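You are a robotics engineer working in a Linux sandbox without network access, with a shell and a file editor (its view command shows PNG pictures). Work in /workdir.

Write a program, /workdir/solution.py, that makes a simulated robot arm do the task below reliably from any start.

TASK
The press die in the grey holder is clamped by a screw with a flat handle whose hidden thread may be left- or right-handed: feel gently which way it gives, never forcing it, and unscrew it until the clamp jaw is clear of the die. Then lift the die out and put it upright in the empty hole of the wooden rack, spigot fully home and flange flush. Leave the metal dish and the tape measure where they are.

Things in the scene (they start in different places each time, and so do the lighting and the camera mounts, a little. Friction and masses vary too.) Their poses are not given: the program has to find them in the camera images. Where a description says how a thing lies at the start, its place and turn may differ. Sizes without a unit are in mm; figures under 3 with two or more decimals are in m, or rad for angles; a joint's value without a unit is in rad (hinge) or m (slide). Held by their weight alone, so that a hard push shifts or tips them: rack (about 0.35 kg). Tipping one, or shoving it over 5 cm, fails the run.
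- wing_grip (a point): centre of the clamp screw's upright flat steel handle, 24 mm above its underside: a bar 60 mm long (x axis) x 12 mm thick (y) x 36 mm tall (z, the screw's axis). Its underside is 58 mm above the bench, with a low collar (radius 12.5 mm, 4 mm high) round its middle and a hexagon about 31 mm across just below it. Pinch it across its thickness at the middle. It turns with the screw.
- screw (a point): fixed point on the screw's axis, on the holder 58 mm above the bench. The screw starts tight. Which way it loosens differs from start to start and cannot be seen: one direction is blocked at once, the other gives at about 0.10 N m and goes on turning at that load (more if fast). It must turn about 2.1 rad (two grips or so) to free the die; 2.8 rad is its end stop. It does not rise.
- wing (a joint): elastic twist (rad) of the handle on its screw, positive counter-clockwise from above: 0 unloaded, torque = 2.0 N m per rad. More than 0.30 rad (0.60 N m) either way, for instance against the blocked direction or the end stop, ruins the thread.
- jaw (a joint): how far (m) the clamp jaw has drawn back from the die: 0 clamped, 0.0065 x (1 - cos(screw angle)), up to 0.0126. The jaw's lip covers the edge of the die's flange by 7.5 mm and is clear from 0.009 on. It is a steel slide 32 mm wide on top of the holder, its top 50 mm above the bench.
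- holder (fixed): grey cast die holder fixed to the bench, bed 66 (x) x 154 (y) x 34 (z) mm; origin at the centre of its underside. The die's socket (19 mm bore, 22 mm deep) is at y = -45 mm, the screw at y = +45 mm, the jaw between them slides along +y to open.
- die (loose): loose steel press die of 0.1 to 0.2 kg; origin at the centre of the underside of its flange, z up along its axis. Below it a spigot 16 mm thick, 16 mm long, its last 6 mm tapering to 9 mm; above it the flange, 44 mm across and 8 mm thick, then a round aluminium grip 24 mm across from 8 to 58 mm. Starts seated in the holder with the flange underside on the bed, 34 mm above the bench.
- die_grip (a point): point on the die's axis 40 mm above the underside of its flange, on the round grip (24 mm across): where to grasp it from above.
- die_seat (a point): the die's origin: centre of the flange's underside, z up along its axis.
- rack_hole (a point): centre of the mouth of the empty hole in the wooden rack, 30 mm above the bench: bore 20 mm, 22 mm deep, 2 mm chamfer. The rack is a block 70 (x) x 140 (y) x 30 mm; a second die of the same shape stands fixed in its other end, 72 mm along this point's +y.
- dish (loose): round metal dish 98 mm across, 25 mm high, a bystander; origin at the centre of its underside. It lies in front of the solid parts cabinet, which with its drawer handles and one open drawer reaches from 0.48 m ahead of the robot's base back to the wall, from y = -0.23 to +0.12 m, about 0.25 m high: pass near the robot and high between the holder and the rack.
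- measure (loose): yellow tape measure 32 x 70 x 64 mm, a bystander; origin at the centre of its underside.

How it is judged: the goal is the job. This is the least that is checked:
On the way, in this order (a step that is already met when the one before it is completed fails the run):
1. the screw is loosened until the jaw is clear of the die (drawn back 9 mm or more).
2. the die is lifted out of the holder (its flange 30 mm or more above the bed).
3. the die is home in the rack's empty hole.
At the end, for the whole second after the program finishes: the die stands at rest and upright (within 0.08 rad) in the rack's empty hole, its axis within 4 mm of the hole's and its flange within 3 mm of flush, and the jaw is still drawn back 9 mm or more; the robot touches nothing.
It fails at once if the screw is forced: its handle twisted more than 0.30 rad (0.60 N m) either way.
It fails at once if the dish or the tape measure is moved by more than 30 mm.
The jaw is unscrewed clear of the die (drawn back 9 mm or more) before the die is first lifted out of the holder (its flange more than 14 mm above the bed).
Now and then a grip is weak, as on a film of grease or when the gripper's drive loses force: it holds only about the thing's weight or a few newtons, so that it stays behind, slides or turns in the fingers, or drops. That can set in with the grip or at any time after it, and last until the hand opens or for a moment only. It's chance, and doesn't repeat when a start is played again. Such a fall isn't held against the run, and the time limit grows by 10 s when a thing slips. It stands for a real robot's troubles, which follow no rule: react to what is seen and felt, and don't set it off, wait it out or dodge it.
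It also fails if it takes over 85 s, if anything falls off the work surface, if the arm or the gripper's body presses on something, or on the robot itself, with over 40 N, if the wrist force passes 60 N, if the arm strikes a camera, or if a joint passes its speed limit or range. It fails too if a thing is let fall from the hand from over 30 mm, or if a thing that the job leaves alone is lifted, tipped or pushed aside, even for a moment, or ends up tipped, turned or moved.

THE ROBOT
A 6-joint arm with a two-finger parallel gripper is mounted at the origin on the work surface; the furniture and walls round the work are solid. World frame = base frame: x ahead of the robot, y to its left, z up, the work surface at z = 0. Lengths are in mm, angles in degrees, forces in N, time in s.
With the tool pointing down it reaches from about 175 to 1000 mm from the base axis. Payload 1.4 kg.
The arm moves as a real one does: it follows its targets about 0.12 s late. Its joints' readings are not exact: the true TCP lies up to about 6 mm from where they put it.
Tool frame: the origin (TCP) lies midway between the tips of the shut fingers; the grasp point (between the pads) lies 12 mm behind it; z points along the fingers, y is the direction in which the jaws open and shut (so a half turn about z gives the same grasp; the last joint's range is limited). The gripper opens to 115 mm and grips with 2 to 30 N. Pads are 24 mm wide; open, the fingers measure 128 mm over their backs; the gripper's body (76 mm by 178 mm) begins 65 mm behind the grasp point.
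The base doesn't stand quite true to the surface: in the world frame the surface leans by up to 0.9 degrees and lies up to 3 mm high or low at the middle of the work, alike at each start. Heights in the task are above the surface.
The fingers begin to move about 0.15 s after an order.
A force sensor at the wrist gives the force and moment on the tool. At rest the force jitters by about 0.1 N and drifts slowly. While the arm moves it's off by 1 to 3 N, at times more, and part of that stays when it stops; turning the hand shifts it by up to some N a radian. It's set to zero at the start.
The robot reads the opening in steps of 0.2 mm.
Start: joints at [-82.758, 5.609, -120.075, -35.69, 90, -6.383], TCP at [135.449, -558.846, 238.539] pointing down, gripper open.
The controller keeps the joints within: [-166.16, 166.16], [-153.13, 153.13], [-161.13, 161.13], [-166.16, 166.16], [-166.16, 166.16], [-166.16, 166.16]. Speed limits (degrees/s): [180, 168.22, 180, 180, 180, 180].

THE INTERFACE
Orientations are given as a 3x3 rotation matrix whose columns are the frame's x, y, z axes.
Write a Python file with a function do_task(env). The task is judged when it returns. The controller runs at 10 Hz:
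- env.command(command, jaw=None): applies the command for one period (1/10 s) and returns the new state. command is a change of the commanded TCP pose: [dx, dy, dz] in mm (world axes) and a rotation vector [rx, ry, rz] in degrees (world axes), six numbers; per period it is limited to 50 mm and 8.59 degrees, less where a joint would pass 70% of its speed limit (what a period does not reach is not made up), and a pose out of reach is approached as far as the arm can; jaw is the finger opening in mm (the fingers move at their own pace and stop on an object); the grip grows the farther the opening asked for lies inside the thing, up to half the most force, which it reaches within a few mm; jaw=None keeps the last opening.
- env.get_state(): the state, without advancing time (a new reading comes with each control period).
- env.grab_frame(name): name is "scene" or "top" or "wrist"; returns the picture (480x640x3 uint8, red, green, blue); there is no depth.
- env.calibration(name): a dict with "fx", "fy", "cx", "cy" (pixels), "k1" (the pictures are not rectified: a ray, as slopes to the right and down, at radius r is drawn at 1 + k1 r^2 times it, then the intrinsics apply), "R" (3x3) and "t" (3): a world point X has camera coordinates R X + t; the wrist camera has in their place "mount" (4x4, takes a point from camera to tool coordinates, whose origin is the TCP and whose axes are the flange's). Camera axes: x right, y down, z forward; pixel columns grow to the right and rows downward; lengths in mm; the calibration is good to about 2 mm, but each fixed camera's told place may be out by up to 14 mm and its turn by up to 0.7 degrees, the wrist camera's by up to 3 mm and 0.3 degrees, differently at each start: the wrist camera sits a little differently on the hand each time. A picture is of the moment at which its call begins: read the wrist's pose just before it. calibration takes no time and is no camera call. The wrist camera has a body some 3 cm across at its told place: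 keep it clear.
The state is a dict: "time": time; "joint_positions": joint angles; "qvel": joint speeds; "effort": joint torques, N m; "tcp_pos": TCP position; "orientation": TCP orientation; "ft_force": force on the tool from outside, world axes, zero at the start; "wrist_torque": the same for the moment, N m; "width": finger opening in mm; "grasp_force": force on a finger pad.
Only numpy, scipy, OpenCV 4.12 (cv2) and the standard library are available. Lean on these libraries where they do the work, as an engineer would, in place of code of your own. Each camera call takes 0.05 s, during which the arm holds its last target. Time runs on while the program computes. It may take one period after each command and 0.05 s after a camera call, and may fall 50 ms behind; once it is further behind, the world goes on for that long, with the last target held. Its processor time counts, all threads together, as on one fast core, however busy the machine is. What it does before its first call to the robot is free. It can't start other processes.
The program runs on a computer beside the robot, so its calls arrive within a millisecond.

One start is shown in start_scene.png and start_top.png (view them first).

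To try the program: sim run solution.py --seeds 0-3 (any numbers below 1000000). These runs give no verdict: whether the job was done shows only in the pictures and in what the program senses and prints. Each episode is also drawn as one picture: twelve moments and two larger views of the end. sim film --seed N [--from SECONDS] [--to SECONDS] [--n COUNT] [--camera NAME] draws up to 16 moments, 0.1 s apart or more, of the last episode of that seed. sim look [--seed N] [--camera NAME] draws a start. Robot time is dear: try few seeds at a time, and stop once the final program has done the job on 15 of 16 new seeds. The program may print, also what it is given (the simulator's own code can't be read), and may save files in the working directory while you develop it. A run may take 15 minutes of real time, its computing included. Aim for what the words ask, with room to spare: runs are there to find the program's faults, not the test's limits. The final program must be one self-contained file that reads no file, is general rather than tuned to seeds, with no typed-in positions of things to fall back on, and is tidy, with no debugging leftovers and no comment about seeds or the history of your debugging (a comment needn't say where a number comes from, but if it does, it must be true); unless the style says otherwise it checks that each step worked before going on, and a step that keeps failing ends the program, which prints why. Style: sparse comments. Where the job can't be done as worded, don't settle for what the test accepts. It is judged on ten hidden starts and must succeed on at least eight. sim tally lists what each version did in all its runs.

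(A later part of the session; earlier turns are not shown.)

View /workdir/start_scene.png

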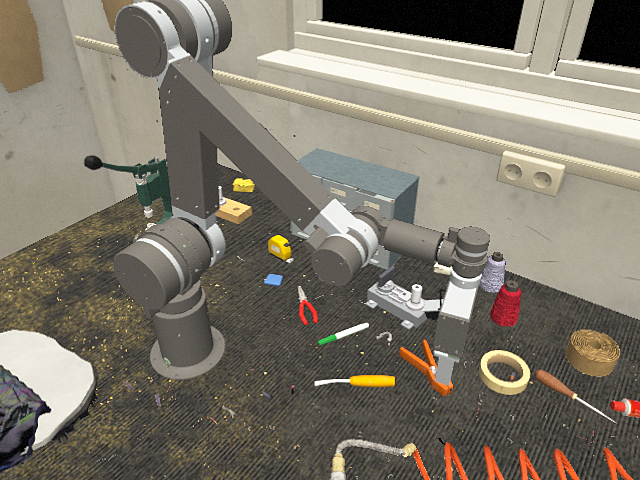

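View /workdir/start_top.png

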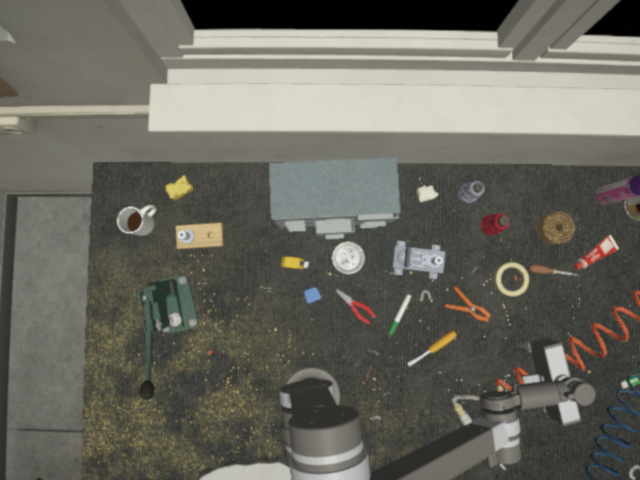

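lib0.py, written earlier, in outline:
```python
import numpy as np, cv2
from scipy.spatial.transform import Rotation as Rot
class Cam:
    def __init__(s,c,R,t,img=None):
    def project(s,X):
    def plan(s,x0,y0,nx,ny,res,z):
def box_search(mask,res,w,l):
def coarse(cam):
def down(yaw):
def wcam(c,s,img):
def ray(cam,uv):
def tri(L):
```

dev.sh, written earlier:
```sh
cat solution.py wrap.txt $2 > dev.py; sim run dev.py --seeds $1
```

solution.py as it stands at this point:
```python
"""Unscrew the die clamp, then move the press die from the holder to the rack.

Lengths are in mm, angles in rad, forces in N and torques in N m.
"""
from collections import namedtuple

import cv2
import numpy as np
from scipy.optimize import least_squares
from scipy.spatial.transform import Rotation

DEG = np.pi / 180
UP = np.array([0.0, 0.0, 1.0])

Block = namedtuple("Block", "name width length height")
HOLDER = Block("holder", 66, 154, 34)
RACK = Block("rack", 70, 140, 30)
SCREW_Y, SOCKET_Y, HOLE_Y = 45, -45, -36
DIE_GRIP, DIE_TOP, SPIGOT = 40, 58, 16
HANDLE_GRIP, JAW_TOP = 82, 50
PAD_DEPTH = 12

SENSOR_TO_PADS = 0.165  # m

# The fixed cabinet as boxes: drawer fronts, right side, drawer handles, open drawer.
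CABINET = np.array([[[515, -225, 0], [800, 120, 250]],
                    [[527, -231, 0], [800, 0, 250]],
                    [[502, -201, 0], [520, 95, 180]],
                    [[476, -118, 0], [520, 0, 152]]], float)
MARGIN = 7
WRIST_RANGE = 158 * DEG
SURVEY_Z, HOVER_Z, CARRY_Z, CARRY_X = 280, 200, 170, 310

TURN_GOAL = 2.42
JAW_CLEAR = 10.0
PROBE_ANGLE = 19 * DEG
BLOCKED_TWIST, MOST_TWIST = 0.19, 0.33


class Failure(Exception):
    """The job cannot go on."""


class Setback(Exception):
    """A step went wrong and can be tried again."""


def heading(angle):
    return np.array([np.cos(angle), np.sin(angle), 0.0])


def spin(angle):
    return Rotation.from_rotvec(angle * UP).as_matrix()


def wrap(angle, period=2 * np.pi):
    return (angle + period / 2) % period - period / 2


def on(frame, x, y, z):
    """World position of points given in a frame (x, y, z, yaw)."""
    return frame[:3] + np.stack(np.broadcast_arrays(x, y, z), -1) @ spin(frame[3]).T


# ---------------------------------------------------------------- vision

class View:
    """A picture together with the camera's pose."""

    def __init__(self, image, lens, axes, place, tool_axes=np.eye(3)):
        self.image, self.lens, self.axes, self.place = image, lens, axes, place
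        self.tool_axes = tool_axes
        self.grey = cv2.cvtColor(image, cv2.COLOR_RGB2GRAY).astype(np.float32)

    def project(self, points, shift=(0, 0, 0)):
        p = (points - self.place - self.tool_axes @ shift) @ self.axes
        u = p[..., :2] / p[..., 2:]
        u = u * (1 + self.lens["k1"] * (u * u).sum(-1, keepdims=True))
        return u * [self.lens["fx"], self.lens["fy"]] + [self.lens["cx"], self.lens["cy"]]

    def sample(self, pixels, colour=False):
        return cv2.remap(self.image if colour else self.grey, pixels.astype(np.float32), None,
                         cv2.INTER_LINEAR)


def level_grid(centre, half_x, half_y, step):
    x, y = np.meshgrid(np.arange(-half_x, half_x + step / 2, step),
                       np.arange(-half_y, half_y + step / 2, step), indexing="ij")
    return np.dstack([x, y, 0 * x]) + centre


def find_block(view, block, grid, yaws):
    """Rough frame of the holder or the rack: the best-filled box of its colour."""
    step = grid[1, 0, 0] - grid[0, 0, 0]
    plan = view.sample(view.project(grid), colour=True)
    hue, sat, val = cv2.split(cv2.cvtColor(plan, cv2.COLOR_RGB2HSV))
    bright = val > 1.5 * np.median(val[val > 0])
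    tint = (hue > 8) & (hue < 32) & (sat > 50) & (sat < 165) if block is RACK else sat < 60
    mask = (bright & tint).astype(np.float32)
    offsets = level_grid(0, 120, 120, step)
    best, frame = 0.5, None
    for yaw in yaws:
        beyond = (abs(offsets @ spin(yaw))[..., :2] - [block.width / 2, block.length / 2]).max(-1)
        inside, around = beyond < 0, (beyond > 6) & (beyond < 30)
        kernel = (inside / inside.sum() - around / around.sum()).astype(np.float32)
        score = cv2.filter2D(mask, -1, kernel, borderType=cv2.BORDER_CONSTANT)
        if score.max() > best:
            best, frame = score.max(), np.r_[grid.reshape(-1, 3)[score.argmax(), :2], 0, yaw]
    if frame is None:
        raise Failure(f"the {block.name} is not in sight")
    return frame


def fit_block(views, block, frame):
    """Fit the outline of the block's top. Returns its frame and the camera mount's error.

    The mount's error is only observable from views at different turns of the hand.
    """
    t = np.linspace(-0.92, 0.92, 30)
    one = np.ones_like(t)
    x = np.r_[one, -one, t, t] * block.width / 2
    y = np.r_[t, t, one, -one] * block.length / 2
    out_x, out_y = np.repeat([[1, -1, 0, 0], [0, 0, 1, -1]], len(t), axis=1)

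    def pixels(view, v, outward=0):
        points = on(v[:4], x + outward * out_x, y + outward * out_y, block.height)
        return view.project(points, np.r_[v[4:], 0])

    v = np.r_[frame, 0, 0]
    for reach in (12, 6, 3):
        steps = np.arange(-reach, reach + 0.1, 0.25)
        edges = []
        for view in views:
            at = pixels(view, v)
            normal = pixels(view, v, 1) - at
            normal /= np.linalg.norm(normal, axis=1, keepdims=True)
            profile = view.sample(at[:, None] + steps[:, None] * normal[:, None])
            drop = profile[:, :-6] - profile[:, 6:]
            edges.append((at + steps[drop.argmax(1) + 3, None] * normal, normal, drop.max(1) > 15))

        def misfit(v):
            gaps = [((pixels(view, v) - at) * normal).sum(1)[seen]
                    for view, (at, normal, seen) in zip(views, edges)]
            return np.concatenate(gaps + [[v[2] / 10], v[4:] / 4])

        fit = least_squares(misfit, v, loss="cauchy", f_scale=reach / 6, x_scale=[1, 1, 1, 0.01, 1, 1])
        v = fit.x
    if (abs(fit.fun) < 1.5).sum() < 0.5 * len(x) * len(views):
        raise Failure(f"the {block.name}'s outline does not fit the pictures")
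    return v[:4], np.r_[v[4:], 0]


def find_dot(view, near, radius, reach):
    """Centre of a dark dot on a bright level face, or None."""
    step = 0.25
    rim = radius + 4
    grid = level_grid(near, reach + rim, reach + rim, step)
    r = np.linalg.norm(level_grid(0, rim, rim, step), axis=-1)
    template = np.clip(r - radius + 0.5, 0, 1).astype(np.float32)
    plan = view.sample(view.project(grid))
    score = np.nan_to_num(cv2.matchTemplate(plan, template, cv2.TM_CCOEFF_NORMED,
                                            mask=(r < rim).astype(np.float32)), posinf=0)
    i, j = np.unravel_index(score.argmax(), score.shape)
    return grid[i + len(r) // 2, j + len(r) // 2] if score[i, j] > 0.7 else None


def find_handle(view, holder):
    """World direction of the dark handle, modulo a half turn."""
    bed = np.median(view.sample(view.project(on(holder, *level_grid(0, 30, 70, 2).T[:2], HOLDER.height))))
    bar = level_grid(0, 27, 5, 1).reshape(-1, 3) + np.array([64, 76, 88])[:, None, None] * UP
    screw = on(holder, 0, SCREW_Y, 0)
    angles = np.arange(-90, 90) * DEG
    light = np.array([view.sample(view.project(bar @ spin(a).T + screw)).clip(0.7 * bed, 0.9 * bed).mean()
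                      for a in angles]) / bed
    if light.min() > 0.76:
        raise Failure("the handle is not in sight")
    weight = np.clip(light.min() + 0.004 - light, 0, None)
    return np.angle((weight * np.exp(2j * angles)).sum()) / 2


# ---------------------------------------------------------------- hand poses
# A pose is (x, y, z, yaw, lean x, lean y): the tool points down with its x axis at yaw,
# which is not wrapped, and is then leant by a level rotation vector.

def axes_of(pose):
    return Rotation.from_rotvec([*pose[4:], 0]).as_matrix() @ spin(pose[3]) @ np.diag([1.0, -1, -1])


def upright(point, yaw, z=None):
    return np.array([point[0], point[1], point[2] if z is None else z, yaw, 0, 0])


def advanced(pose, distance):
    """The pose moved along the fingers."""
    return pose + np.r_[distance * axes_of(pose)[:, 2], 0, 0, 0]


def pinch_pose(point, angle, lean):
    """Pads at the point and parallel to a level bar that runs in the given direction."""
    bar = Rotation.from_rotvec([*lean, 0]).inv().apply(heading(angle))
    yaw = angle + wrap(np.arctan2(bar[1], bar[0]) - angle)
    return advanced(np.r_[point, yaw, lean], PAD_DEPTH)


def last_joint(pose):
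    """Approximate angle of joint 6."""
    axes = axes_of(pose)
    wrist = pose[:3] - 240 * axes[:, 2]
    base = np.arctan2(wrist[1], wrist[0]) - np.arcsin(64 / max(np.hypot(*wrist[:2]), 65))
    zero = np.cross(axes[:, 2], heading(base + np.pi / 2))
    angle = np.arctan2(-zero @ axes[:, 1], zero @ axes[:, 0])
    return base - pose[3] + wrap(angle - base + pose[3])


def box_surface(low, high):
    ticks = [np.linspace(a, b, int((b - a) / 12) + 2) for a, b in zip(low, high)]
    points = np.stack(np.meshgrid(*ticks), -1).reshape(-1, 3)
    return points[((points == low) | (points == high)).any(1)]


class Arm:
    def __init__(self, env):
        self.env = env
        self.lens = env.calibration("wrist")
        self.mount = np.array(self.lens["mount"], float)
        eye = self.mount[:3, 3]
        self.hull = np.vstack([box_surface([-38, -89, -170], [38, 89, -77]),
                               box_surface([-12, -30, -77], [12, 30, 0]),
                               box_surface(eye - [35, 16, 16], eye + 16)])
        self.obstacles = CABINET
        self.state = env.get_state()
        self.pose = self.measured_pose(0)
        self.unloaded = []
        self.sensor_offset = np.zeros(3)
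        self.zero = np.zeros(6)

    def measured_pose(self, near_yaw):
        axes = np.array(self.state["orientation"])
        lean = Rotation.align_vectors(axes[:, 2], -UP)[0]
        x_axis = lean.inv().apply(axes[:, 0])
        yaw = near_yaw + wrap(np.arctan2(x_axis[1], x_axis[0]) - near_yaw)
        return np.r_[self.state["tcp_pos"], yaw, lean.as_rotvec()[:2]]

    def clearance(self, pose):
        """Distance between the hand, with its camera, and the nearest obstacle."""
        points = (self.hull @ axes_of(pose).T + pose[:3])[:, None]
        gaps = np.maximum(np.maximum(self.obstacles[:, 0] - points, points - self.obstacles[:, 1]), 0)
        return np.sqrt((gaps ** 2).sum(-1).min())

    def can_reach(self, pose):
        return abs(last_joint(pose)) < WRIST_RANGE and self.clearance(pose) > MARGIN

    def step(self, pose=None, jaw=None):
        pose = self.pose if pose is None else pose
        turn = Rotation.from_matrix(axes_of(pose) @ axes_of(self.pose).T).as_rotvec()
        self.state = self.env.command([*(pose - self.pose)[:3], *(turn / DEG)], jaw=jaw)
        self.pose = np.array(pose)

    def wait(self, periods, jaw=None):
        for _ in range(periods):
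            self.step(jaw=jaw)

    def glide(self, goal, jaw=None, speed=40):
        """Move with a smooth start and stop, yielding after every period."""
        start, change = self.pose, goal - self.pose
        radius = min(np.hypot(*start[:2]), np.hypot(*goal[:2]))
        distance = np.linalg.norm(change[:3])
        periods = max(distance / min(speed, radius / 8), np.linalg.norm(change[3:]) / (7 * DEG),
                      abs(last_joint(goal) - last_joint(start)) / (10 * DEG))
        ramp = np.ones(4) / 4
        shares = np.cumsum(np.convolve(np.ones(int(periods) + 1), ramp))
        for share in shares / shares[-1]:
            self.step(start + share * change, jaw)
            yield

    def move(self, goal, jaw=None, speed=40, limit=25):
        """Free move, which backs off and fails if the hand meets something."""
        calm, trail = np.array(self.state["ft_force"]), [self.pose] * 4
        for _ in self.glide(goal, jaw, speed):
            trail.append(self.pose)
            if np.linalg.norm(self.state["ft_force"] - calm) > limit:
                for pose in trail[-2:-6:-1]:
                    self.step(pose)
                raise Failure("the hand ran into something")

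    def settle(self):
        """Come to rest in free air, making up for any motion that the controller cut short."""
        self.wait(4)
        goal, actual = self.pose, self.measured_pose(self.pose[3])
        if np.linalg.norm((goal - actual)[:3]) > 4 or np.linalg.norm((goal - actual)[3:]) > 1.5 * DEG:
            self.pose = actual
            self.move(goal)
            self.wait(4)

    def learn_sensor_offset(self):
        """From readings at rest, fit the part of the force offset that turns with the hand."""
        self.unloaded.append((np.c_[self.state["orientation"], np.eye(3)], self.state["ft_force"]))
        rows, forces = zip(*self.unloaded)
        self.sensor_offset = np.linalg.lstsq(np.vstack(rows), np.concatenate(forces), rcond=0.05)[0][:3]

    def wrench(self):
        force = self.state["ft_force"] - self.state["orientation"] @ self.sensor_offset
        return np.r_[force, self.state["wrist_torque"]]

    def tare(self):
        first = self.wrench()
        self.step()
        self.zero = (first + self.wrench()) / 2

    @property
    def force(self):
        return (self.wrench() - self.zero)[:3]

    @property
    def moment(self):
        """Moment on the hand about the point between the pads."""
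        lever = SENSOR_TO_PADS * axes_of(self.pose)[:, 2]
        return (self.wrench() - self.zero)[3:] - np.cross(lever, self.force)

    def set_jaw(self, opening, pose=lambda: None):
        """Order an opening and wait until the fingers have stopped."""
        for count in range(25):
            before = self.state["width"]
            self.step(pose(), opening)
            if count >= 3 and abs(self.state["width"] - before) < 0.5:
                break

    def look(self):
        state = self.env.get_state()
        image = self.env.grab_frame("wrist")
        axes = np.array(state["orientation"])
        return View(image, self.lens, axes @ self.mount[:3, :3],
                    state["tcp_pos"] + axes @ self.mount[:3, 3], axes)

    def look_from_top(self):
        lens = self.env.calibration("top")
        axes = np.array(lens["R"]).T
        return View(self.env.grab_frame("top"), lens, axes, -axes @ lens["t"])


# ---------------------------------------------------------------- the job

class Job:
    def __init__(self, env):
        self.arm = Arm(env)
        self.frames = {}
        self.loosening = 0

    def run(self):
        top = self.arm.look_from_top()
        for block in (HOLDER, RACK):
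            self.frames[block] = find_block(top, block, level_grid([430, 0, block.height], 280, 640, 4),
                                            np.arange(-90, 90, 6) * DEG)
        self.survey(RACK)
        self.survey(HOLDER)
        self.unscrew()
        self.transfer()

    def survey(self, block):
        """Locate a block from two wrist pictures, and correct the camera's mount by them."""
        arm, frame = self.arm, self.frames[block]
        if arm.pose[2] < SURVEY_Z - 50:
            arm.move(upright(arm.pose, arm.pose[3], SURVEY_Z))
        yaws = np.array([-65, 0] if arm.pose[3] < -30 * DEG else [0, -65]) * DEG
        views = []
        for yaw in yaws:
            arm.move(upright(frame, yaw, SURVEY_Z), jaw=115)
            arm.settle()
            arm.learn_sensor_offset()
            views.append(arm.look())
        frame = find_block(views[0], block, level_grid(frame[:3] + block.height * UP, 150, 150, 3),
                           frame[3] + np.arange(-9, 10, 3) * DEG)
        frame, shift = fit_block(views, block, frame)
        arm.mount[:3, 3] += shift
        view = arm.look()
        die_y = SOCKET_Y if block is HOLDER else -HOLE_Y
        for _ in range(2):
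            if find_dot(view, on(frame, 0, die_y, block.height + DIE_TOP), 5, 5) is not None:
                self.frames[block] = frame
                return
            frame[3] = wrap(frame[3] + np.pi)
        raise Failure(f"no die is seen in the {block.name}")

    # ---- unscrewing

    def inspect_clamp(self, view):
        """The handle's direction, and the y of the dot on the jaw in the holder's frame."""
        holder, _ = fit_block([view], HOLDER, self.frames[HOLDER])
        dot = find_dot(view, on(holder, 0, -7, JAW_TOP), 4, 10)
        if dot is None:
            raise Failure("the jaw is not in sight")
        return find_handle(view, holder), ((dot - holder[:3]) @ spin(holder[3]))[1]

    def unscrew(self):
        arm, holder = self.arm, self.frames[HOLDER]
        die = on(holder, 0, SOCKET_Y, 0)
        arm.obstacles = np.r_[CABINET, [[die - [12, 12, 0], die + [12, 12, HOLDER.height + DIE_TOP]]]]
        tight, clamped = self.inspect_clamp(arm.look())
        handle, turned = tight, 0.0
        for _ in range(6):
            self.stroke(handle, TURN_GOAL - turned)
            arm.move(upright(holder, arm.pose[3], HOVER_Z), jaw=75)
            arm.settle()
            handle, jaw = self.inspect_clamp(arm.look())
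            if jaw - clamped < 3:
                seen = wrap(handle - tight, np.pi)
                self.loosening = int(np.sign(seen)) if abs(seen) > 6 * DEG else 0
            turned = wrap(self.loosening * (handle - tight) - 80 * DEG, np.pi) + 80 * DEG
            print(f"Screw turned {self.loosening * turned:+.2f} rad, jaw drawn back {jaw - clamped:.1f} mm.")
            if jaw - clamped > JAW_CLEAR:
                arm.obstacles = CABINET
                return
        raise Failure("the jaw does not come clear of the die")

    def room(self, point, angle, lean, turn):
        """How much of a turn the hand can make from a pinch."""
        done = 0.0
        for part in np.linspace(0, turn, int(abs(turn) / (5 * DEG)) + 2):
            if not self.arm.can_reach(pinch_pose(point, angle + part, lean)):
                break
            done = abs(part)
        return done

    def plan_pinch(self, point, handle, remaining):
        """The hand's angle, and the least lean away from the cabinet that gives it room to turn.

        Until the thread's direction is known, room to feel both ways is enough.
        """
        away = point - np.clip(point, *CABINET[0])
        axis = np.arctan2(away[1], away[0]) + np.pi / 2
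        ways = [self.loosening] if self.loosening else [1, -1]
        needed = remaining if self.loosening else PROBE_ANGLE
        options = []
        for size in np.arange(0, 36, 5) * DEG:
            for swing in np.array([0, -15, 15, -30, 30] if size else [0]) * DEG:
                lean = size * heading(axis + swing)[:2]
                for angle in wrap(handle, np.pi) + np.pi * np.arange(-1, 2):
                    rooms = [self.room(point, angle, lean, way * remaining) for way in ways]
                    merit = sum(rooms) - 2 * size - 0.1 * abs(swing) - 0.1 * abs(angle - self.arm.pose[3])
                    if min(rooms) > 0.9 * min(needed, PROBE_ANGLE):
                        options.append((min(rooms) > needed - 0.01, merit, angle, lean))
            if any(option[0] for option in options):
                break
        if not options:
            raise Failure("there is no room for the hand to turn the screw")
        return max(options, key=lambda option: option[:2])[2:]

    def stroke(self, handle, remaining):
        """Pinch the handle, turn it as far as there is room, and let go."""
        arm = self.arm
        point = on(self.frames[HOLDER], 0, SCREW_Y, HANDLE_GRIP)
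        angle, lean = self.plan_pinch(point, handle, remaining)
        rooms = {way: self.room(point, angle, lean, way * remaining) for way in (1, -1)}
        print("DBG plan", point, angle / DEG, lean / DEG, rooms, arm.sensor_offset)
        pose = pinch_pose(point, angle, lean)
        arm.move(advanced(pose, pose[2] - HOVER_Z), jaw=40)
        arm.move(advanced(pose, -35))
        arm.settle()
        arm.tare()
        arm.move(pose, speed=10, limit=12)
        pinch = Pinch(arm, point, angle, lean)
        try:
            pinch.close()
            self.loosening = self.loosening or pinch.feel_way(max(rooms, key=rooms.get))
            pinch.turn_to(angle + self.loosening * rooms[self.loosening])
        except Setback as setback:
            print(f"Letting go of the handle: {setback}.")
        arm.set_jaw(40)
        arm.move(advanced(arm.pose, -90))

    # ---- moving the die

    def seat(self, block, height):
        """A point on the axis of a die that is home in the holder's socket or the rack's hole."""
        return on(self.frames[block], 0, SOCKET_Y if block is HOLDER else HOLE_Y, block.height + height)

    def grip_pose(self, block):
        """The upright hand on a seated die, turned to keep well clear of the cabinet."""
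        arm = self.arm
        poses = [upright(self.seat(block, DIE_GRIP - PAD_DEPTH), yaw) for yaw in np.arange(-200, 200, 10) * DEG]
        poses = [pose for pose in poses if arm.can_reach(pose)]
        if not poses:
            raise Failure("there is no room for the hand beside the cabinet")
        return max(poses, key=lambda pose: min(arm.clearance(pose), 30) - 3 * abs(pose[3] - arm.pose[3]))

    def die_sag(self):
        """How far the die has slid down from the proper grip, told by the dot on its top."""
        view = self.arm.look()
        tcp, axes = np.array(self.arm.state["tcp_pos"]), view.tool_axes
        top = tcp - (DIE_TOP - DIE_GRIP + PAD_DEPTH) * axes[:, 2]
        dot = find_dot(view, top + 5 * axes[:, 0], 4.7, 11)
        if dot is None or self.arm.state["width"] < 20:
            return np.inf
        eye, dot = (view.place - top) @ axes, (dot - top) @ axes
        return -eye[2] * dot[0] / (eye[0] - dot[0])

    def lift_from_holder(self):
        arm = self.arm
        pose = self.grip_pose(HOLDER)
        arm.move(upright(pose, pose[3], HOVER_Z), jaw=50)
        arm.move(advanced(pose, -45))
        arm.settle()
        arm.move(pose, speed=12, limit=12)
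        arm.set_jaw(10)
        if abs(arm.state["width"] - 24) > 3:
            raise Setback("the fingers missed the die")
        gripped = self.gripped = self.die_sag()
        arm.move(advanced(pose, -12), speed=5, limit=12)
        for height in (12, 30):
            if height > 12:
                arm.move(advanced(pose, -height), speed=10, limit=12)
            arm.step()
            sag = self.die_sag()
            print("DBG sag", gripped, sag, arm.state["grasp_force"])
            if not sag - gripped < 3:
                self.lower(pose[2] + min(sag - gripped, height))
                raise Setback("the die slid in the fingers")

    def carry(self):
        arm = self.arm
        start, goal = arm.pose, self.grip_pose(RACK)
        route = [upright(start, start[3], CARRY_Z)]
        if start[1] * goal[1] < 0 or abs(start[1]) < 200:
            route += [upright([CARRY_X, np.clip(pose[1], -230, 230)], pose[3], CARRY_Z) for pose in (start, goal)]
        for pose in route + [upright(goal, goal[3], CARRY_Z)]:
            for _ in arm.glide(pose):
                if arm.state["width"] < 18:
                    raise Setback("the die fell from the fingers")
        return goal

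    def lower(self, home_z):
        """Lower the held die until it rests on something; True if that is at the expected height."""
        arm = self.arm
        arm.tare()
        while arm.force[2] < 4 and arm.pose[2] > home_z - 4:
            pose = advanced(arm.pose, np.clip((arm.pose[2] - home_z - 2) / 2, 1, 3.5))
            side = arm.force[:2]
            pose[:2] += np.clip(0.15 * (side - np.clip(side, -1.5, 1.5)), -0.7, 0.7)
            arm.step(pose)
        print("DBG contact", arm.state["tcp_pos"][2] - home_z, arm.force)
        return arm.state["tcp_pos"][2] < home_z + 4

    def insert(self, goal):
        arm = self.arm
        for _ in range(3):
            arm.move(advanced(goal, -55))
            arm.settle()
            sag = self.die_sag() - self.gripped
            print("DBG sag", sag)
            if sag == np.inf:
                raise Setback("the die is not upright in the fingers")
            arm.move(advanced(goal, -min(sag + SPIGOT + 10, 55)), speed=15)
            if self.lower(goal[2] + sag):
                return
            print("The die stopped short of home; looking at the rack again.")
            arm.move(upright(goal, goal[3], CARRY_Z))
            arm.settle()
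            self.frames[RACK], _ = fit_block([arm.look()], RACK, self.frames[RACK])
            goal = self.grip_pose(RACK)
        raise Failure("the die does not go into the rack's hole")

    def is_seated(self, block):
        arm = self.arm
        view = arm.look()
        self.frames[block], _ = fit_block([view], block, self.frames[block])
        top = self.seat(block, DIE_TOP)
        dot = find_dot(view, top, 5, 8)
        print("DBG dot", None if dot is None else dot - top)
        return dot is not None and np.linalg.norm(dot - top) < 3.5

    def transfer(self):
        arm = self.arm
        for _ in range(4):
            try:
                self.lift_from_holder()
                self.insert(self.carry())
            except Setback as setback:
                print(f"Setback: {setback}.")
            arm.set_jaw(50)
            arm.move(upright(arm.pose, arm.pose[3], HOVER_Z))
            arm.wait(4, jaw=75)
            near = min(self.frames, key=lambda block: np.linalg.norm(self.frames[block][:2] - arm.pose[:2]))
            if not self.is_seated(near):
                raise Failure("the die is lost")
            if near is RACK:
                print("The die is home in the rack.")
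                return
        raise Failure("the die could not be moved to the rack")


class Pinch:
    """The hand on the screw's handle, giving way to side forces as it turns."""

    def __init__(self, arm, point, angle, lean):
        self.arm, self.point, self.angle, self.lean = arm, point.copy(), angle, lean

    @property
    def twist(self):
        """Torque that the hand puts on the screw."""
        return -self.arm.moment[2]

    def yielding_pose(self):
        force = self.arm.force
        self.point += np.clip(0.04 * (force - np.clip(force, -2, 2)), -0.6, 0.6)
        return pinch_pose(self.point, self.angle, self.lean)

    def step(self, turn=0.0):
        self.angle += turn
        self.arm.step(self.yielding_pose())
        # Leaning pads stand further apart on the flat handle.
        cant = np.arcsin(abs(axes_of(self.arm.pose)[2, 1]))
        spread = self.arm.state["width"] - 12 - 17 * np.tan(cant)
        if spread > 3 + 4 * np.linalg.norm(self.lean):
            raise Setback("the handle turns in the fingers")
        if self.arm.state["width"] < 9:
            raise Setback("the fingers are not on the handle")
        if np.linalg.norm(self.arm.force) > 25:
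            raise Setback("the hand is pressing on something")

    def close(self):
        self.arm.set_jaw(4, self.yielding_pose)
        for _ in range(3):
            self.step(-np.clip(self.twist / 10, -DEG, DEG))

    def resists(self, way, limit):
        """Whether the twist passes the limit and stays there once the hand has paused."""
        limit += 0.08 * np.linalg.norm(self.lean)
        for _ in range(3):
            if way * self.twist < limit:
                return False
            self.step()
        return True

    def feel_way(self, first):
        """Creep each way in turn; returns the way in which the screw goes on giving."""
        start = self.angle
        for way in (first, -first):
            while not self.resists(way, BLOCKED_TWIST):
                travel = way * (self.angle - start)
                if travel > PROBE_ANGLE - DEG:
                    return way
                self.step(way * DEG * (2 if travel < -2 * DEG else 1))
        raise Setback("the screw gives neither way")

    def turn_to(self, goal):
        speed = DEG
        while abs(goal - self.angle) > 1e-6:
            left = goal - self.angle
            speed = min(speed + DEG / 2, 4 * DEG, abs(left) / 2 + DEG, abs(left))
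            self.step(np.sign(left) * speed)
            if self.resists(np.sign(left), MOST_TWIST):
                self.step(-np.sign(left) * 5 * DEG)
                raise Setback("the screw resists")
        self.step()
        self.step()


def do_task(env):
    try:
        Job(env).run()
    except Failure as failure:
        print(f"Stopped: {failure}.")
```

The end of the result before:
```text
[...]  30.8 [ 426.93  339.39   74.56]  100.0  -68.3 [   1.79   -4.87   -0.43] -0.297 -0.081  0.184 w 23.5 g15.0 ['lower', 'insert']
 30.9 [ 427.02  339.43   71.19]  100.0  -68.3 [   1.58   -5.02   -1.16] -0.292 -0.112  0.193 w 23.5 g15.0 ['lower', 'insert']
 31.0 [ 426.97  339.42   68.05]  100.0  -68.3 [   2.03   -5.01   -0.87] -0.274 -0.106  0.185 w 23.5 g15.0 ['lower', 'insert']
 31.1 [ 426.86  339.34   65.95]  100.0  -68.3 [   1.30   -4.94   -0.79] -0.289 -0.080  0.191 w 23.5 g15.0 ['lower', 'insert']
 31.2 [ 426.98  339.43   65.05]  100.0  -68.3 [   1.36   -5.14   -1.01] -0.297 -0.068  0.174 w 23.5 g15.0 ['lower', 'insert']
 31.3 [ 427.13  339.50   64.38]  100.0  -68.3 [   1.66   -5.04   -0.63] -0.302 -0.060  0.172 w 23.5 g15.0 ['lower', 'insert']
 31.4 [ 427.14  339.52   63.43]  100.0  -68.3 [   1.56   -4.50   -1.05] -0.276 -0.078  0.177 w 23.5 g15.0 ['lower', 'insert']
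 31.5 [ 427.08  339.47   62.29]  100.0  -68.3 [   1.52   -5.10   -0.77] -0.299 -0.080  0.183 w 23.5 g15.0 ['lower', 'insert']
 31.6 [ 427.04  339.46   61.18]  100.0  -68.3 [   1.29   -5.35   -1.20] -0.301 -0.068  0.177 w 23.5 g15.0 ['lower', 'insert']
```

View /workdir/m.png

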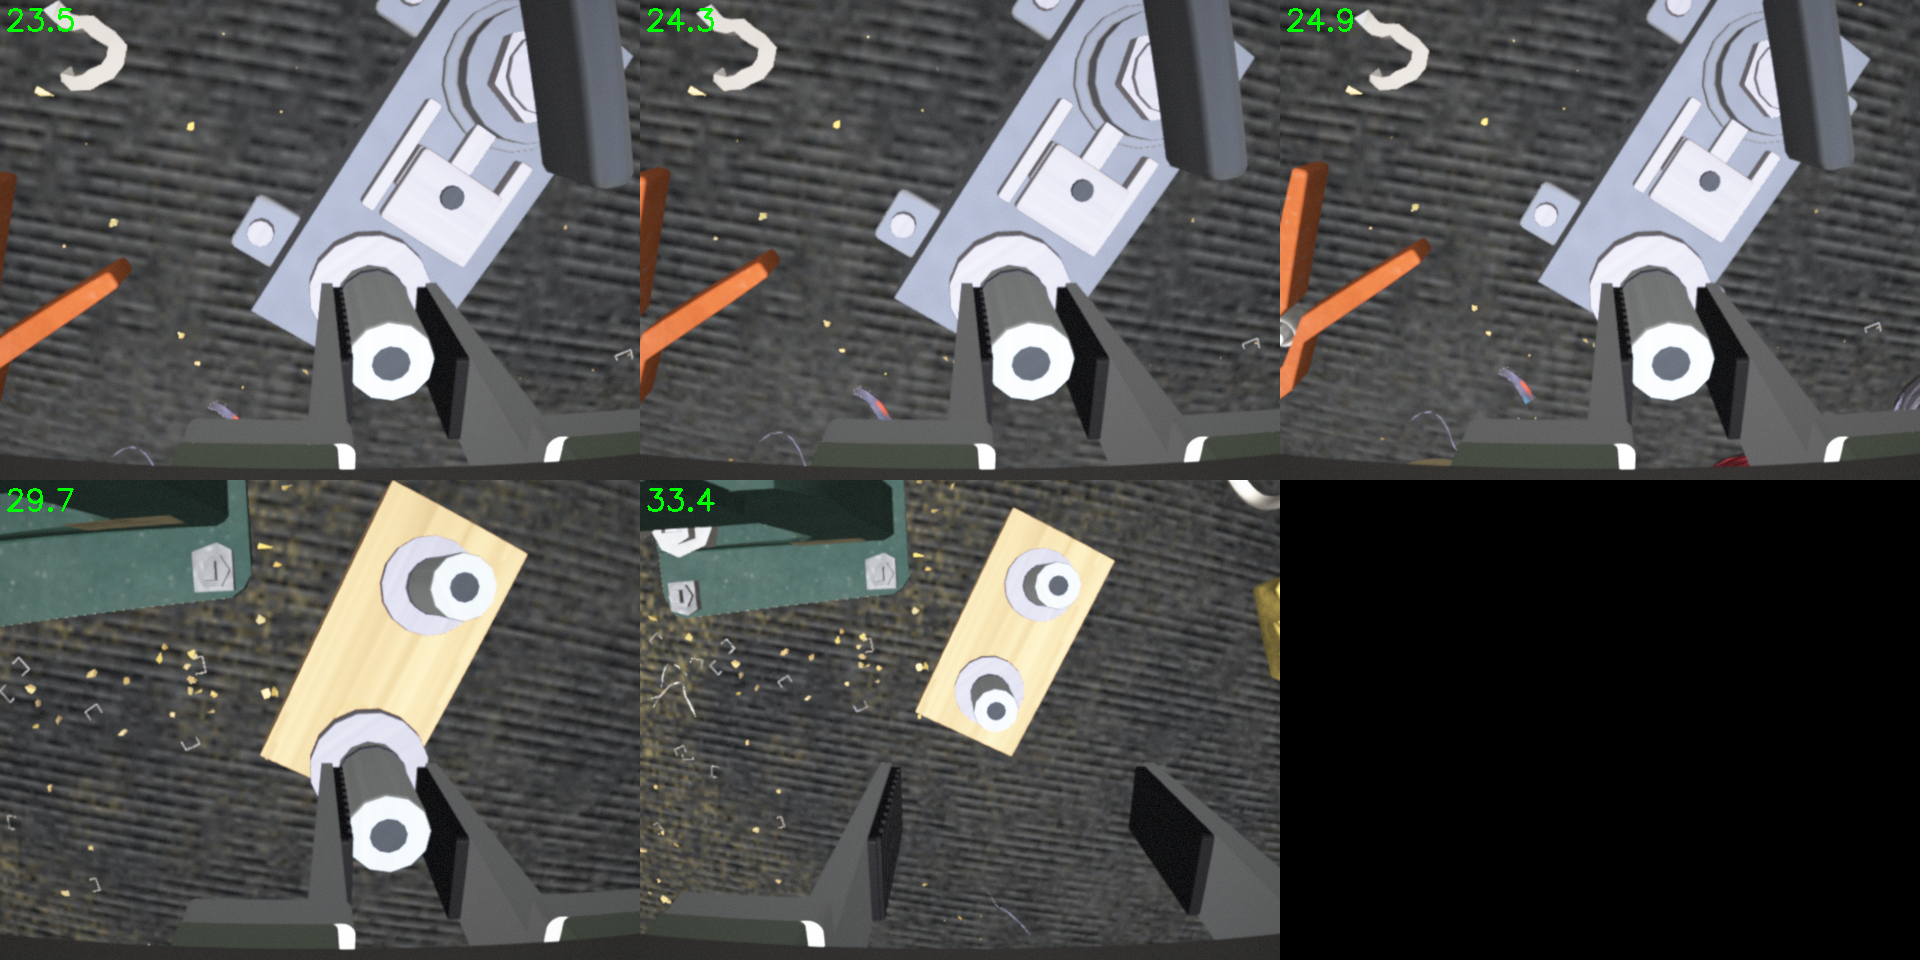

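```bash
cd /workdir; cat > t.py <<'E'
from lib0 import *; import pickle
from scipy.optimize import least_squares
np.set_printoptions(precision=2,suppress=True,linewidth=150)
L=[s for f in ['d/run_2179777.pkl','d/run_2176774.pkl'] for s,*_ in pickle.load(open(f,'rb'))[0]]
q=np.radians([s['joint_positions'] for s in L]); P=np.array([s['tcp_pos'] for s in L]); Z=np.array([s['orientation'] for s in L])[:,:,2]
def f(v):
    a=q[:,1]; b=a-q[:,2]; g=b+q[:,3]
    r=v[0]*np.sin(a)+v[1]*np.sin(b)+v[2]*np.sin(g)+v[6]; z=v[3]+v[0]*np.cos(a)+v[1]*np.cos(b)+v[2]*np.cos(g)
    return (np.c_[r*np.cos(q[:,0])-v[4]*np.sin(q[:,0]),r*np.sin(q[:,0])+v[4]*np.cos(q[:,0]),z]+v[5]*Z-P).ravel()
s=least_squares(f,[400,400,100,0,64,200,0]); print(s.x,abs(s.fun).max())
log,pics,c=pickle.load(open('d/run_2176184.pkl','rb')); C=[wcam(c['wrist'],p[1],p[2]) for p in pics]
print('cone top',tri([(C[4],(600,85)),(C[8],(25,222))]))
print('mug rim',tri([(C[1],(212,382)),(C[2],(104,161))]))
ct,cs=c['top'],c['scene']; c0,st,im=pickle.load(open('d/s0.pkl','rb'))
cv2.imwrite('m.png',np.hstack([cv2.resize(im['top'][250:410,100:260,::-1],None,fx=5,fy=5,interpolation=cv2.INTER_CUBIC),cv2.resize(pics[1][2][240:,400:,::-1],(800,800))]))
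T=Cam(ct,ct['R'],ct['t'])
for z in(100,150,200,250): print(z,atz(C[1],(585,450),z),atz(C[1],(500,400),z))
E
python3 t.py; sh dev.sh 26
```

View /workdir/m.png

```text
[434.44 443.94 168.39 276.99  63.92 211.87  -0.  ] 4.547473508864641e-13
cone top (array([ 529.3, -554.8,  111.6]), [array([ 3.4, -1. ]), array([4.5, 0.2])])
mug rim (array([524.1, 542.1,  89.4]), [array([-1.1, -1. ]), array([-0.4,  1.6])])
100 [227.3 474.  100. ] [321.4 460.9 100. ]
150 [274.6 451.8 150. ] [354.5 440.7 150. ]
200 [321.8 429.6 200. ] [387.5 420.4 200. ]
250 [369.1 407.4 250. ] [420.6 400.2 250. ]
seed 26: ran (35.17 s, 0.17 s of it while the program computed)
  peaks (forces smoothed over 0.04 s; joint_speed as a share of its limit): {'wrist_N': 10.02, 'joint_speed': 0.4}
  printed:
    DBG plan [343.22 314.32  82.58] 24.21968733063178 [-0. -0.] {1: np.float64(2.42), -1: np.float64(2.42)} [ 0.17 -0.49  0.13]
    Screw turned -2.34 rad, jaw drawn back 11.4 mm.
    DBG sag 0.8830488198150285 0.8830827450268616 14.99088004231453
    DBG sag 0.8830488198150285 0.8830856860284578 14.991042762994766
    DBG sag -2.961559208713993e-05
    DBG contact -0.020032433262954896 [-0.75  0.71  7.31]
    DBG dot [ 0.5  -0.75  0.  ]
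    The die is home in the rack.
    d/run_43896.pkl
seed 26 drawn, picture: /workdir/pics/film_16_26.png
1 run
```

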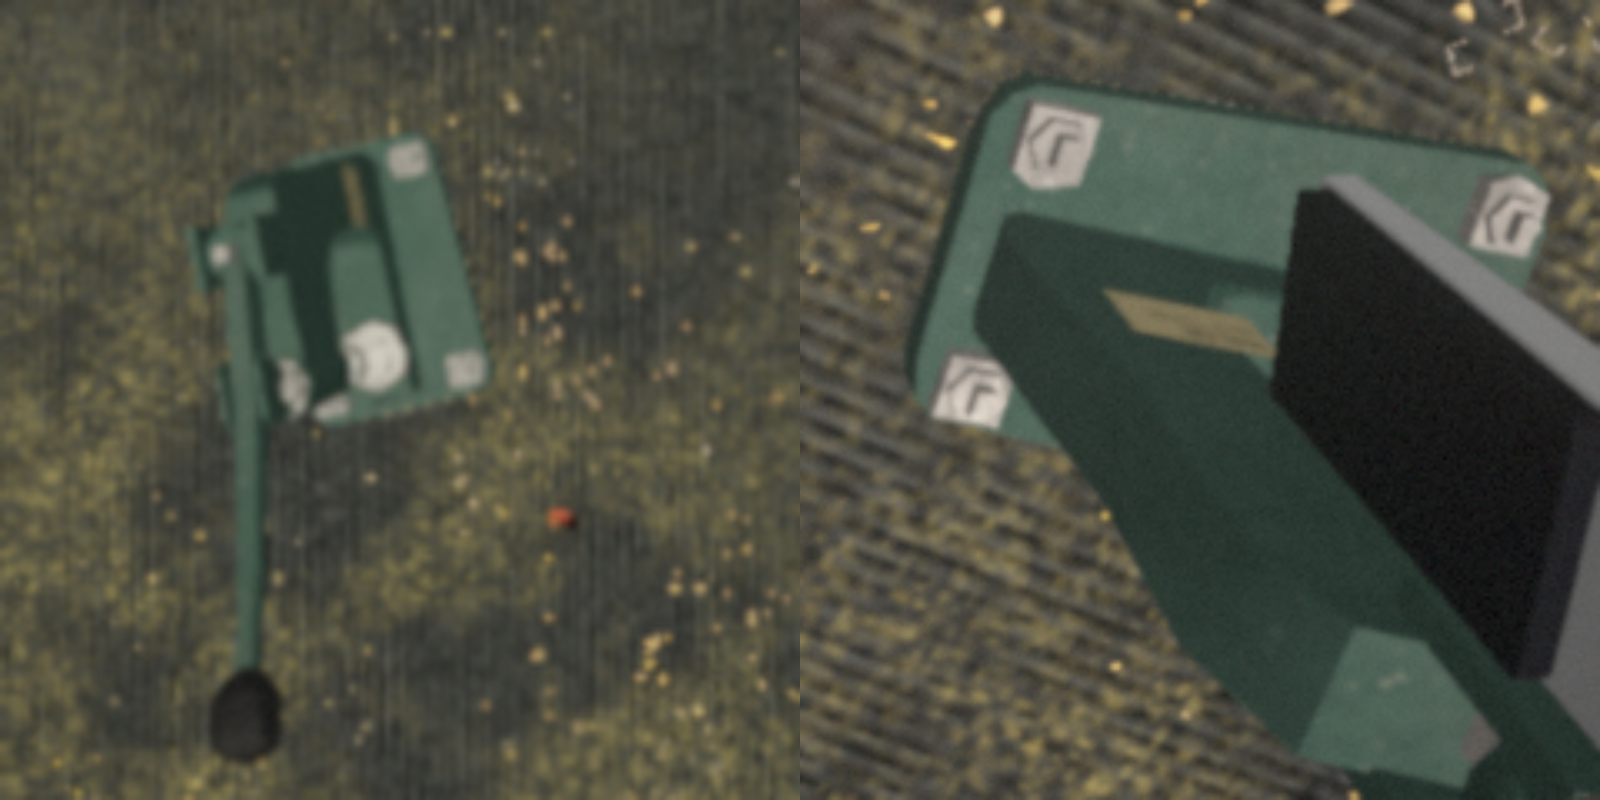

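```bash
cd /workdir; python3 - <<'E'
s=open('solution.py').read()
def rep(a,b):
    global s
    assert s.count(a)==1,a
    s=s.replace(a,b)
def between(a,b): return s[s.index(a):s.index(b)]
rep(between("SOCKET_Y, HOLE_Y","TURN_GOAL"),'''SOCKET_Y, HOLE_Y = 45, -45, -36
HANDLE_GRIP, JAW_TOP = 82, 50
DIE_GRIP, DIE_TOP, SPIGOT = 40, 58, 16
LYING_SLOPE = np.arctan2(22 - 12, DIE_TOP - 8)
PAD_DEPTH = 12
SENSOR_TO_PADS = 0.165  # m

# Furniture as boxes: the cabinet's front, right side, handles and open drawer; the bench press.
FURNITURE = np.array([[[515, -225, 0], [800, 120, 250]],
                      [[527, -231, 0], [800, 0, 250]],
                      [[502, -201, 0], [520, 95, 180]],
                      [[476, -118, 0], [520, 0, 152]],
                      [[150, 420, 0], [335, 470, 230]]], float)
MARGIN = 7
WRIST_RANGE = 158 * DEG
SURVEY_Z, HOVER_Z, CARRY_Z, CARRY_X = 280, 200, 180, 310

''')
rep('''Block = namedtuple("Block", "name width length height")
''','''Block = namedtuple("Block", "name width length height")
# The die in the tool frame: its tilt about the pinch axis, and its origin's x and z.
Hold = namedtuple("Hold", "tilt x z")

''')
rep('''# ---------------------------------------------------------------- hand poses''','''def find_flange_rim(view, centre, direction):
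    """Where the bright top of a held die's flange ends, searching outward from its centre."""
    points = centre + np.arange(13, 42, 0.25)[:, None] * direction
    pixels = view.project(points + np.arange(-3, 4)[:, None, None] * np.cross(UP, direction))
    blue = view.sample(pixels, colour=True)[..., 2].mean(0)
    return points[(blue[:-6] - blue[6:]).argmax() + 3]


def find_new_thing(before, after, skip):
    """Where the bench has turned bright between two top pictures, away from the point to skip."""
    grid = level_grid([400, 0, 15], 280, 640, 3)
    old, new = (view.sample(view.project(grid)) for view in (before, after))
    gain = new - cv2.dilate(old, np.ones((3, 3))) * np.median(new) / np.median(old)
    gain = cv2.GaussianBlur(gain.clip(0), None, 4) * (np.linalg.norm((grid - skip)[..., :2], axis=-1) > 20)
    if gain.max() < 8:
        raise Failure("the fallen die is not in sight")
    return grid.reshape(-1, 3)[gain.argmax()]


def find_lying_die(view, near):
    """The origin of a die on its side, and the direction in which its spigot points."""
    grid = level_grid(near, 100, 100, 1)
    plan = view.sample(view.project(grid))
    plan = plan.clip(np.median(plan), 2 * np.median(plan))
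    offsets = level_grid(0, 55, 55, 1)
    found = []
    for angle in np.arange(0, 360, 4) * DEG:
        along, across, _ = (offsets @ spin(angle)).transpose(2, 0, 1)
        z, across = 20 - along, abs(across)
        flange = abs(z - 4) < 4 + 4.3 * np.sqrt(np.clip(1 - (across / 22) ** 2, 0, 1))
        shape = (flange & (across < 22) | (z > 0) & (z < DIE_TOP) & (across < 12)
                 | (z < 4) & (z > -SPIGOT) & (across < np.minimum(8, 4.5 + 0.58 * (z + SPIGOT))))
        around = (cv2.dilate(shape.astype(np.uint8), np.ones((13, 13))) > 0) & ~shape
        score = cv2.matchTemplate(plan, (shape / shape.sum() - around / around.sum()).astype(np.float32),
                                  cv2.TM_CCORR)
        i, j = np.unravel_index(score.argmax(), score.shape)
        found.append((score[i, j] / plan.min(), angle, grid[i + 55, j + 55] + 20 * heading(angle)))
    contrast, angle, origin = max(found, key=lambda match: match[0])
    print("DBG lying", contrast, angle / DEG, origin)
    if contrast < 0.3:
        raise Failure("the fallen die cannot be made out")
    return origin, angle


# ---------------------------------------------------------------- hand poses''')
rep(between("def last_joint","def box_surface"),'''def placing_pose(origin, yaw, hold):
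    """The hand's pose with the held die upright at the origin."""
    pose = np.r_[origin, yaw, hold.tilt * heading(yaw + np.pi / 2)[:2]]
    pose[:3] -= axes_of(pose) @ [hold.x, 0, hold.z]
    return pose


def raised(pose, height):
    return pose + np.r_[height * UP, 0, 0, 0]


def wrist_of(pose):
    """The place of joint 4, and the angle of joint 6, from the arm's link lengths."""
    axes = axes_of(pose)
    joint5 = pose[:3] - 212 * axes[:, 2]
    base = np.arctan2(joint5[1], joint5[0]) - np.arcsin(64 / max(np.hypot(*joint5[:2]), 65))
    link = np.cross(axes[:, 2], heading(base + np.pi / 2))
    link /= np.linalg.norm(link)
    angle = np.arctan2(-link @ axes[:, 1], link @ axes[:, 0])
    return (joint5 - 168 * link) @ spin(base), base - pose[3] + wrap(angle - base + pose[3])


def within_wrist_range(pose):
    angle = wrist_of(pose)[1]
    return pose + np.r_[0, 0, 0, angle - np.clip(angle, -WRIST_RANGE, WRIST_RANGE), 0, 0]


def die_box(seat):
    return [seat - [12, 12, 0], seat + [12, 12, DIE_TOP]]


''')
rep("box_surface([-12, -30, -77], [12, 30, 0]),","box_surface([-12, -30, -77], [12, 30, 0]),\n                               box_surface([-40, -40, -260], [40, 40, -170]),")
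rep("self.obstacles = CABINET\n        self.state","self.obstacles = FURNITURE\n        self.state")
rep('''        return abs(last_joint(pose)) < WRIST_RANGE and self.clearance(pose) > MARGIN
''','''        (radius, _, height), angle = wrist_of(pose)
        unfolded = np.hypot(radius, height - 277) > 155 and radius > 150 and height > 90
        return unfolded and abs(angle) < WRIST_RANGE and self.clearance(pose) > MARGIN
''')
rep("abs(last_joint(goal) - last_joint(start))","abs(wrist_of(goal)[1] - wrist_of(start)[1])")
rep('''    def settle(self):''','''    def hover(self, point, height, jaw=None):
        self.move(within_wrist_range(upright(point, self.pose[3], height)), jaw)

    def lower(self, expected_z):
        """Descend until something bears the hand's push, giving way sideways. Returns the height."""
        self.tare()
        while self.force[2] < 4 and self.pose[2] > expected_z - 5:
            pose = raised(self.pose, -np.clip((self.pose[2] - expected_z - 2) / 2, 1, 3.5))
            side = self.force[:2]
            pose[:2] += np.clip(0.15 * (side - np.clip(side, -1.5, 1.5)), -0.7, 0.7)
            self.step(pose)
        print("DBG contact", self.state["tcp_pos"][2] - expected_z, self.force)
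        return self.state["tcp_pos"][2]

    def settle(self):''')
rep('''        self.loosening = 0

    def run(self):
        top = self.arm.look_from_top()
        for block in (HOLDER, RACK):
            self.frames[block] = find_block(top, block, level_grid([430, 0, block.height], 280, 640, 4),
                                            np.arange(-90, 90, 6) * DEG)
''','''        self.loosening = 0
        self.parked = self.arm.pose
        self.first_top = self.arm.look_from_top()

    def run(self):
        for block in (HOLDER, RACK):
            bench = level_grid([430, 0, block.height], 280, 640, 4)
            self.frames[block] = find_block(self.first_top, block, bench, np.arange(-90, 90, 6) * DEG)
''')
rep('''        if arm.pose[2] < SURVEY_Z - 50:
            arm.move(upright(arm.pose, arm.pose[3], SURVEY_Z))
''','')
rep('''        frame = find_block(views[0], block, level_grid(frame[:3] + block.height * UP, 150, 150, 3),
                           frame[3] + np.arange(-9, 10, 3) * DEG)
        frame, shift = fit_block(views, block, frame)
''','''        frame, shift = locate_block(views, block, frame)
''')
rep('''def find_dot(''','''def locate_block(views, block, near):
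    grid = level_grid(near[:3] + block.height * UP, 150, 150, 3)
    return fit_block(views, block, find_block(views[0], block, grid, near[3] + np.arange(-12, 13, 3) * DEG))


def find_dot(''')
rep('''        die = on(holder, 0, SOCKET_Y, 0)
        arm.obstacles = np.r_[CABINET, [[die - [12, 12, 0], die + [12, 12, HOLDER.height + DIE_TOP]]]]
''','''        arm.obstacles = np.r_[FURNITURE, [die_box(self.seat(HOLDER))]]
''')
rep("arm.move(upright(holder, arm.pose[3], HOVER_Z), jaw=75)","arm.hover(holder, HOVER_Z, jaw=75)")
rep("                arm.obstacles = CABINET\n","")
rep("        away = point - np.clip(point, *CABINET[0])\n","        away = min((point - np.clip(point, *box) for box in FURNITURE[[0, -1]]), key=np.linalg.norm)\n")
rep("away from the cabinet that","away from the furniture that")
rep(between("    def seat(self","class Pinch"),'''    def seat(self, block):
        """The origin of a die that is home in the holder's socket or the rack's hole."""
        return on(self.frames[block], 0, SOCKET_Y if block is HOLDER else HOLE_Y, block.height)

    def roomiest(self, poses):
        """Of some poses, one that is well clear of obstacles and needs little turning and leaning."""
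        arm = self.arm
        poses = [pose for pose in poses if arm.can_reach(pose) and arm.can_reach(advanced(pose, -50))]
        if not poses:
            raise Failure("there is no room for the hand at the die")
        return max(poses, key=lambda pose: min(arm.clearance(pose), 30) - 3 * abs(pose[3] - arm.pose[3])
                   - 50 * np.linalg.norm(pose[4:]))

    def seated_pose(self, block, hold):
        return self.roomiest(placing_pose(self.seat(block), yaw, hold) for yaw in np.arange(-220, 220, 10) * DEG)

    def grasp(self, pose):
        arm = self.arm
        arm.move(advanced(pose, -45))
        arm.settle()
        arm.move(pose, speed=12, limit=12)
        arm.set_jaw(10)
        if abs(arm.state["width"] - 24) > 3:
            raise Setback("the fingers missed the die")

    def sight_die(self):
        """Slopes of the camera's rays to the held die's top dot and flange rim, or None."""
        view = self.arm.look()
        tcp, axes = np.array(self.arm.state["tcp_pos"]), view.tool_axes
        dot = find_dot(view, tcp + axes @ [5, 0, PROPER_HOLD.z - DIE_TOP], 4.7, 11)
        if dot is None or self.arm.state["width"] < 20:
            return None
        rim = find_flange_rim(view, tcp + axes @ [0, 0, PROPER_HOLD.z - 8], axes[:, 0])
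        rays = (np.array([dot, rim]) - view.place) @ axes
        return rays[:, 0] / rays[:, 2]

    def hold_after(self, change, may_tilt):
        """The hold that explains a change of those slopes by sliding and by swinging between the pads."""
        eye = self.arm.mount[[0, 2], 3] + [0, PAD_DEPTH]

        def slopes(slide, tilt):
            points = np.array([[0, DIE_GRIP - DIE_TOP + slide], [22, DIE_GRIP - 8 + slide]])
            rays = points @ spin(tilt)[:2, :2] - eye
            return rays[:, 0] / rays[:, 1]

        def misfit(v):
            gaps = 100 * (slopes(*v) - slopes(0, 0) - change)
            return gaps if may_tilt else [gaps[0], v[1]]

        slide, tilt = least_squares(misfit, [0, 0], bounds=([-10, -0.5], [30, 0.5])).x
        print("DBG hold", change * 100, slide, tilt / DEG)
        return Hold(tilt, (DIE_GRIP + slide) * np.sin(tilt), (DIE_GRIP + slide) * np.cos(tilt) - PAD_DEPTH)

    def lift_from_holder(self):
        """Lift the die in two stages, and put it back if it lags behind the fingers."""
        arm = self.arm
        pose = self.seated_pose(HOLDER, PROPER_HOLD)
        arm.move(upright(pose, pose[3], HOVER_Z), jaw=50)
        self.grasp(pose)
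        self.sighted = self.sight_die()
        if self.sighted is None:
            raise Setback("the die is not seen between the fingers")
        for height, speed in ((12, 5), (30, 10)):
            arm.move(raised(pose, height), speed=speed, limit=12)
            arm.step()
            sighted = self.sight_die()
            slide = height if sighted is None else self.hold_after(sighted - self.sighted, False).z - PROPER_HOLD.z
            if slide > 3:
                arm.lower(pose[2] + min(slide, height))
                raise Setback("the die slid in the fingers")
        return PROPER_HOLD

    def carry(self, point, yaw):
        """Take the die over a point, passing between the robot and the cabinet."""
        arm = self.arm
        start = arm.pose
        route = [upright(start, start[3], CARRY_Z)]
        if min(start[1], point[1]) < 200 and max(start[1], point[1]) > -200:
            route += [upright([CARRY_X, np.clip(y, -230, 230)], turn, CARRY_Z)
                      for y, turn in ((start[1], start[3]), (point[1], yaw))]
        for pose in route + [upright(point, yaw, CARRY_Z)]:
            for _ in arm.glide(within_wrist_range(pose)):
                if arm.state["width"] < 18:
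                    raise Setback("the die fell from the fingers")

    def insert(self, hold):
        arm = self.arm
        goal = self.seated_pose(RACK, hold)
        self.carry(goal, goal[3])
        for _ in range(3):
            arm.move(raised(goal, 60))
            arm.settle()
            if hold is PROPER_HOLD:
                sighted = self.sight_die()
                if sighted is not None and abs(sighted - self.sighted)[0] > 0.003:
                    print("The die has shifted in the fingers.")
                    goal = self.seated_pose(RACK, self.hold_after(sighted - self.sighted, True))
            arm.move(raised(goal, SPIGOT + 12), speed=15, limit=15)
            height = arm.lower(goal[2])
            if arm.state["width"] < 18:
                raise Setback("the die fell from the fingers")
            if height < goal[2] + 5:
                return
            print("The die stopped short of home; looking at the rack again.")
            arm.move(raised(goal, 60))
            arm.hover(goal, HOVER_Z)
            arm.settle()
            self.frames[RACK], _ = locate_block([arm.look()], RACK, self.frames[RACK])
            goal = self.seated_pose(RACK, hold)
        raise Failure("the die does not go into the rack's hole")

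    def is_seated(self, block):
        arm = self.arm
        if np.linalg.norm((self.seat(block) - arm.pose[:3])[:2]) > 180:
            return False
        arm.hover(self.seat(block), HOVER_Z, jaw=75)
        arm.wait(3)
        view = arm.look()
        self.frames[block], _ = locate_block([view], block, self.frames[block])
        top = self.seat(block) + DIE_TOP * UP
        dot = find_dot(view, top, 5, 8)
        print("DBG dot", None if dot is None else dot - top)
        return dot is not None and np.linalg.norm(dot - top) < 3.5

    def transfer(self):
        arm = self.arm
        lift = self.lift_from_holder
        for _ in range(5):
            arm.obstacles = np.r_[FURNITURE, [die_box(on(self.frames[RACK], 0, -HOLE_Y, RACK.height))]]
            try:
                self.insert(lift())
            except Setback as setback:
                print(f"Setback: {setback}.")
            arm.set_jaw(50)
            if arm.pose[2] < CARRY_Z - 50:
                arm.move(advanced(arm.pose, -70))
            if self.is_seated(RACK):
                print("The die is home in the rack.")
                return
            lift = self.lift_from_holder if self.is_seated(HOLDER) else self.lift_from_bench
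        raise Failure("the die could not be moved to the rack")

    # ---- getting back a fallen die

    def find_fallen_die(self):
        """The lying die's origin and direction, and a fresh top picture."""
        arm = self.arm
        arm.hover(arm.pose, SURVEY_Z, jaw=115)
        arm.move(upright(self.parked, arm.pose[3] if abs(arm.pose[3] + 1) < 1 else self.parked[3], SURVEY_Z))
        arm.move(self.parked)
        arm.wait(2)
        top = arm.look_from_top()
        near = find_new_thing(self.first_top, top, self.seat(HOLDER))
        outward = heading(np.arctan2(near[1], near[0]))
        above = near + max(330 - near @ outward, 0) * outward
        arm.move(upright(above, np.arctan2(near[1], near[0]), SURVEY_Z))
        arm.settle()
        near[2] = self.bench_z() + 18
        return *find_lying_die(arm.look(), near), top

    def bench_z(self):
        return np.mean([frame[2] for frame in self.frames.values()])

    def clear_spot(self, top, lean):
        """A point and a direction in which to lay the die so that a leaning hand can take it."""
        median = np.median(top.sample(top.project(level_grid([300, 0, 0], 150, 500, 10))))
        footprint = level_grid([-70, 0, 10], 140, 110, 5)
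        spots = []
        for bearing in np.arange(-45, 46, 7.5) * DEG:
            point = 350 * heading(bearing) + (self.bench_z() + 20) * UP
            for angle in bearing + np.r_[-140:-70:15, 80:141:15] * DEG:
                poses = [pinch_pose(point, angle, size * heading(angle - np.pi / 2)[:2]) for size in (0, lean)]
                if all(self.arm.can_reach(pose) for pose in poses):
                    plan = top.sample(top.project(footprint @ spin(angle).T + point), colour=True)
                    spots.append(((plan.max(-1) > 1.9 * median).mean(), point, angle))
        if not spots:
            raise Failure("there is no clear spot for turning the die upright")
        print("DBG spot", min(spots, key=lambda spot: spot[0]))
        return min(spots, key=lambda spot: spot[0])[1:]

    def lift_from_bench(self):
        """Move the lying die to a clear spot, and take it there with the hand leant over its top."""
        arm = self.arm
        lean, grip = 62 * DEG, 35
        origin, direction, top = self.find_fallen_die()
        point = origin - grip * heading(direction) + 2 * UP
        outward = heading(np.arctan2(point[1], point[0]) + np.pi / 2)[:2]
        pose = self.roomiest(pinch_pose(point, wrap(direction) + turn, size * outward)
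                             for turn in np.pi * np.arange(-2, 3) for size in np.arange(0, 31, 10) * DEG)
        spot, angle = self.clear_spot(top, lean)
        arm.move(advanced(pose, pose[2] - HOVER_Z), jaw=50)
        self.grasp(pose)

        turn = wrap(angle - direction)
        laid = min((np.r_[spin(turn) @ (pose[:3] - point) + spot, pose[3] + turn + extra,
                          spin(turn)[:2, :2] @ pose[4:]] for extra in 2 * np.pi * np.arange(-1, 2)),
                   key=lambda laid: abs(wrist_of(laid)[1]))
        return None


''')
rep('''JAW_CLEAR = 10.0''','''JAW_CLEAR = 10.0''')
rep('''SENSOR_TO_PADS = 0.165  # m
''','''PROPER_HOLD = Hold(0, 0, DIE_GRIP - PAD_DEPTH)
SENSOR_TO_PADS = 0.165  # m
''')
open('solution.py','w').write(s)
E
```

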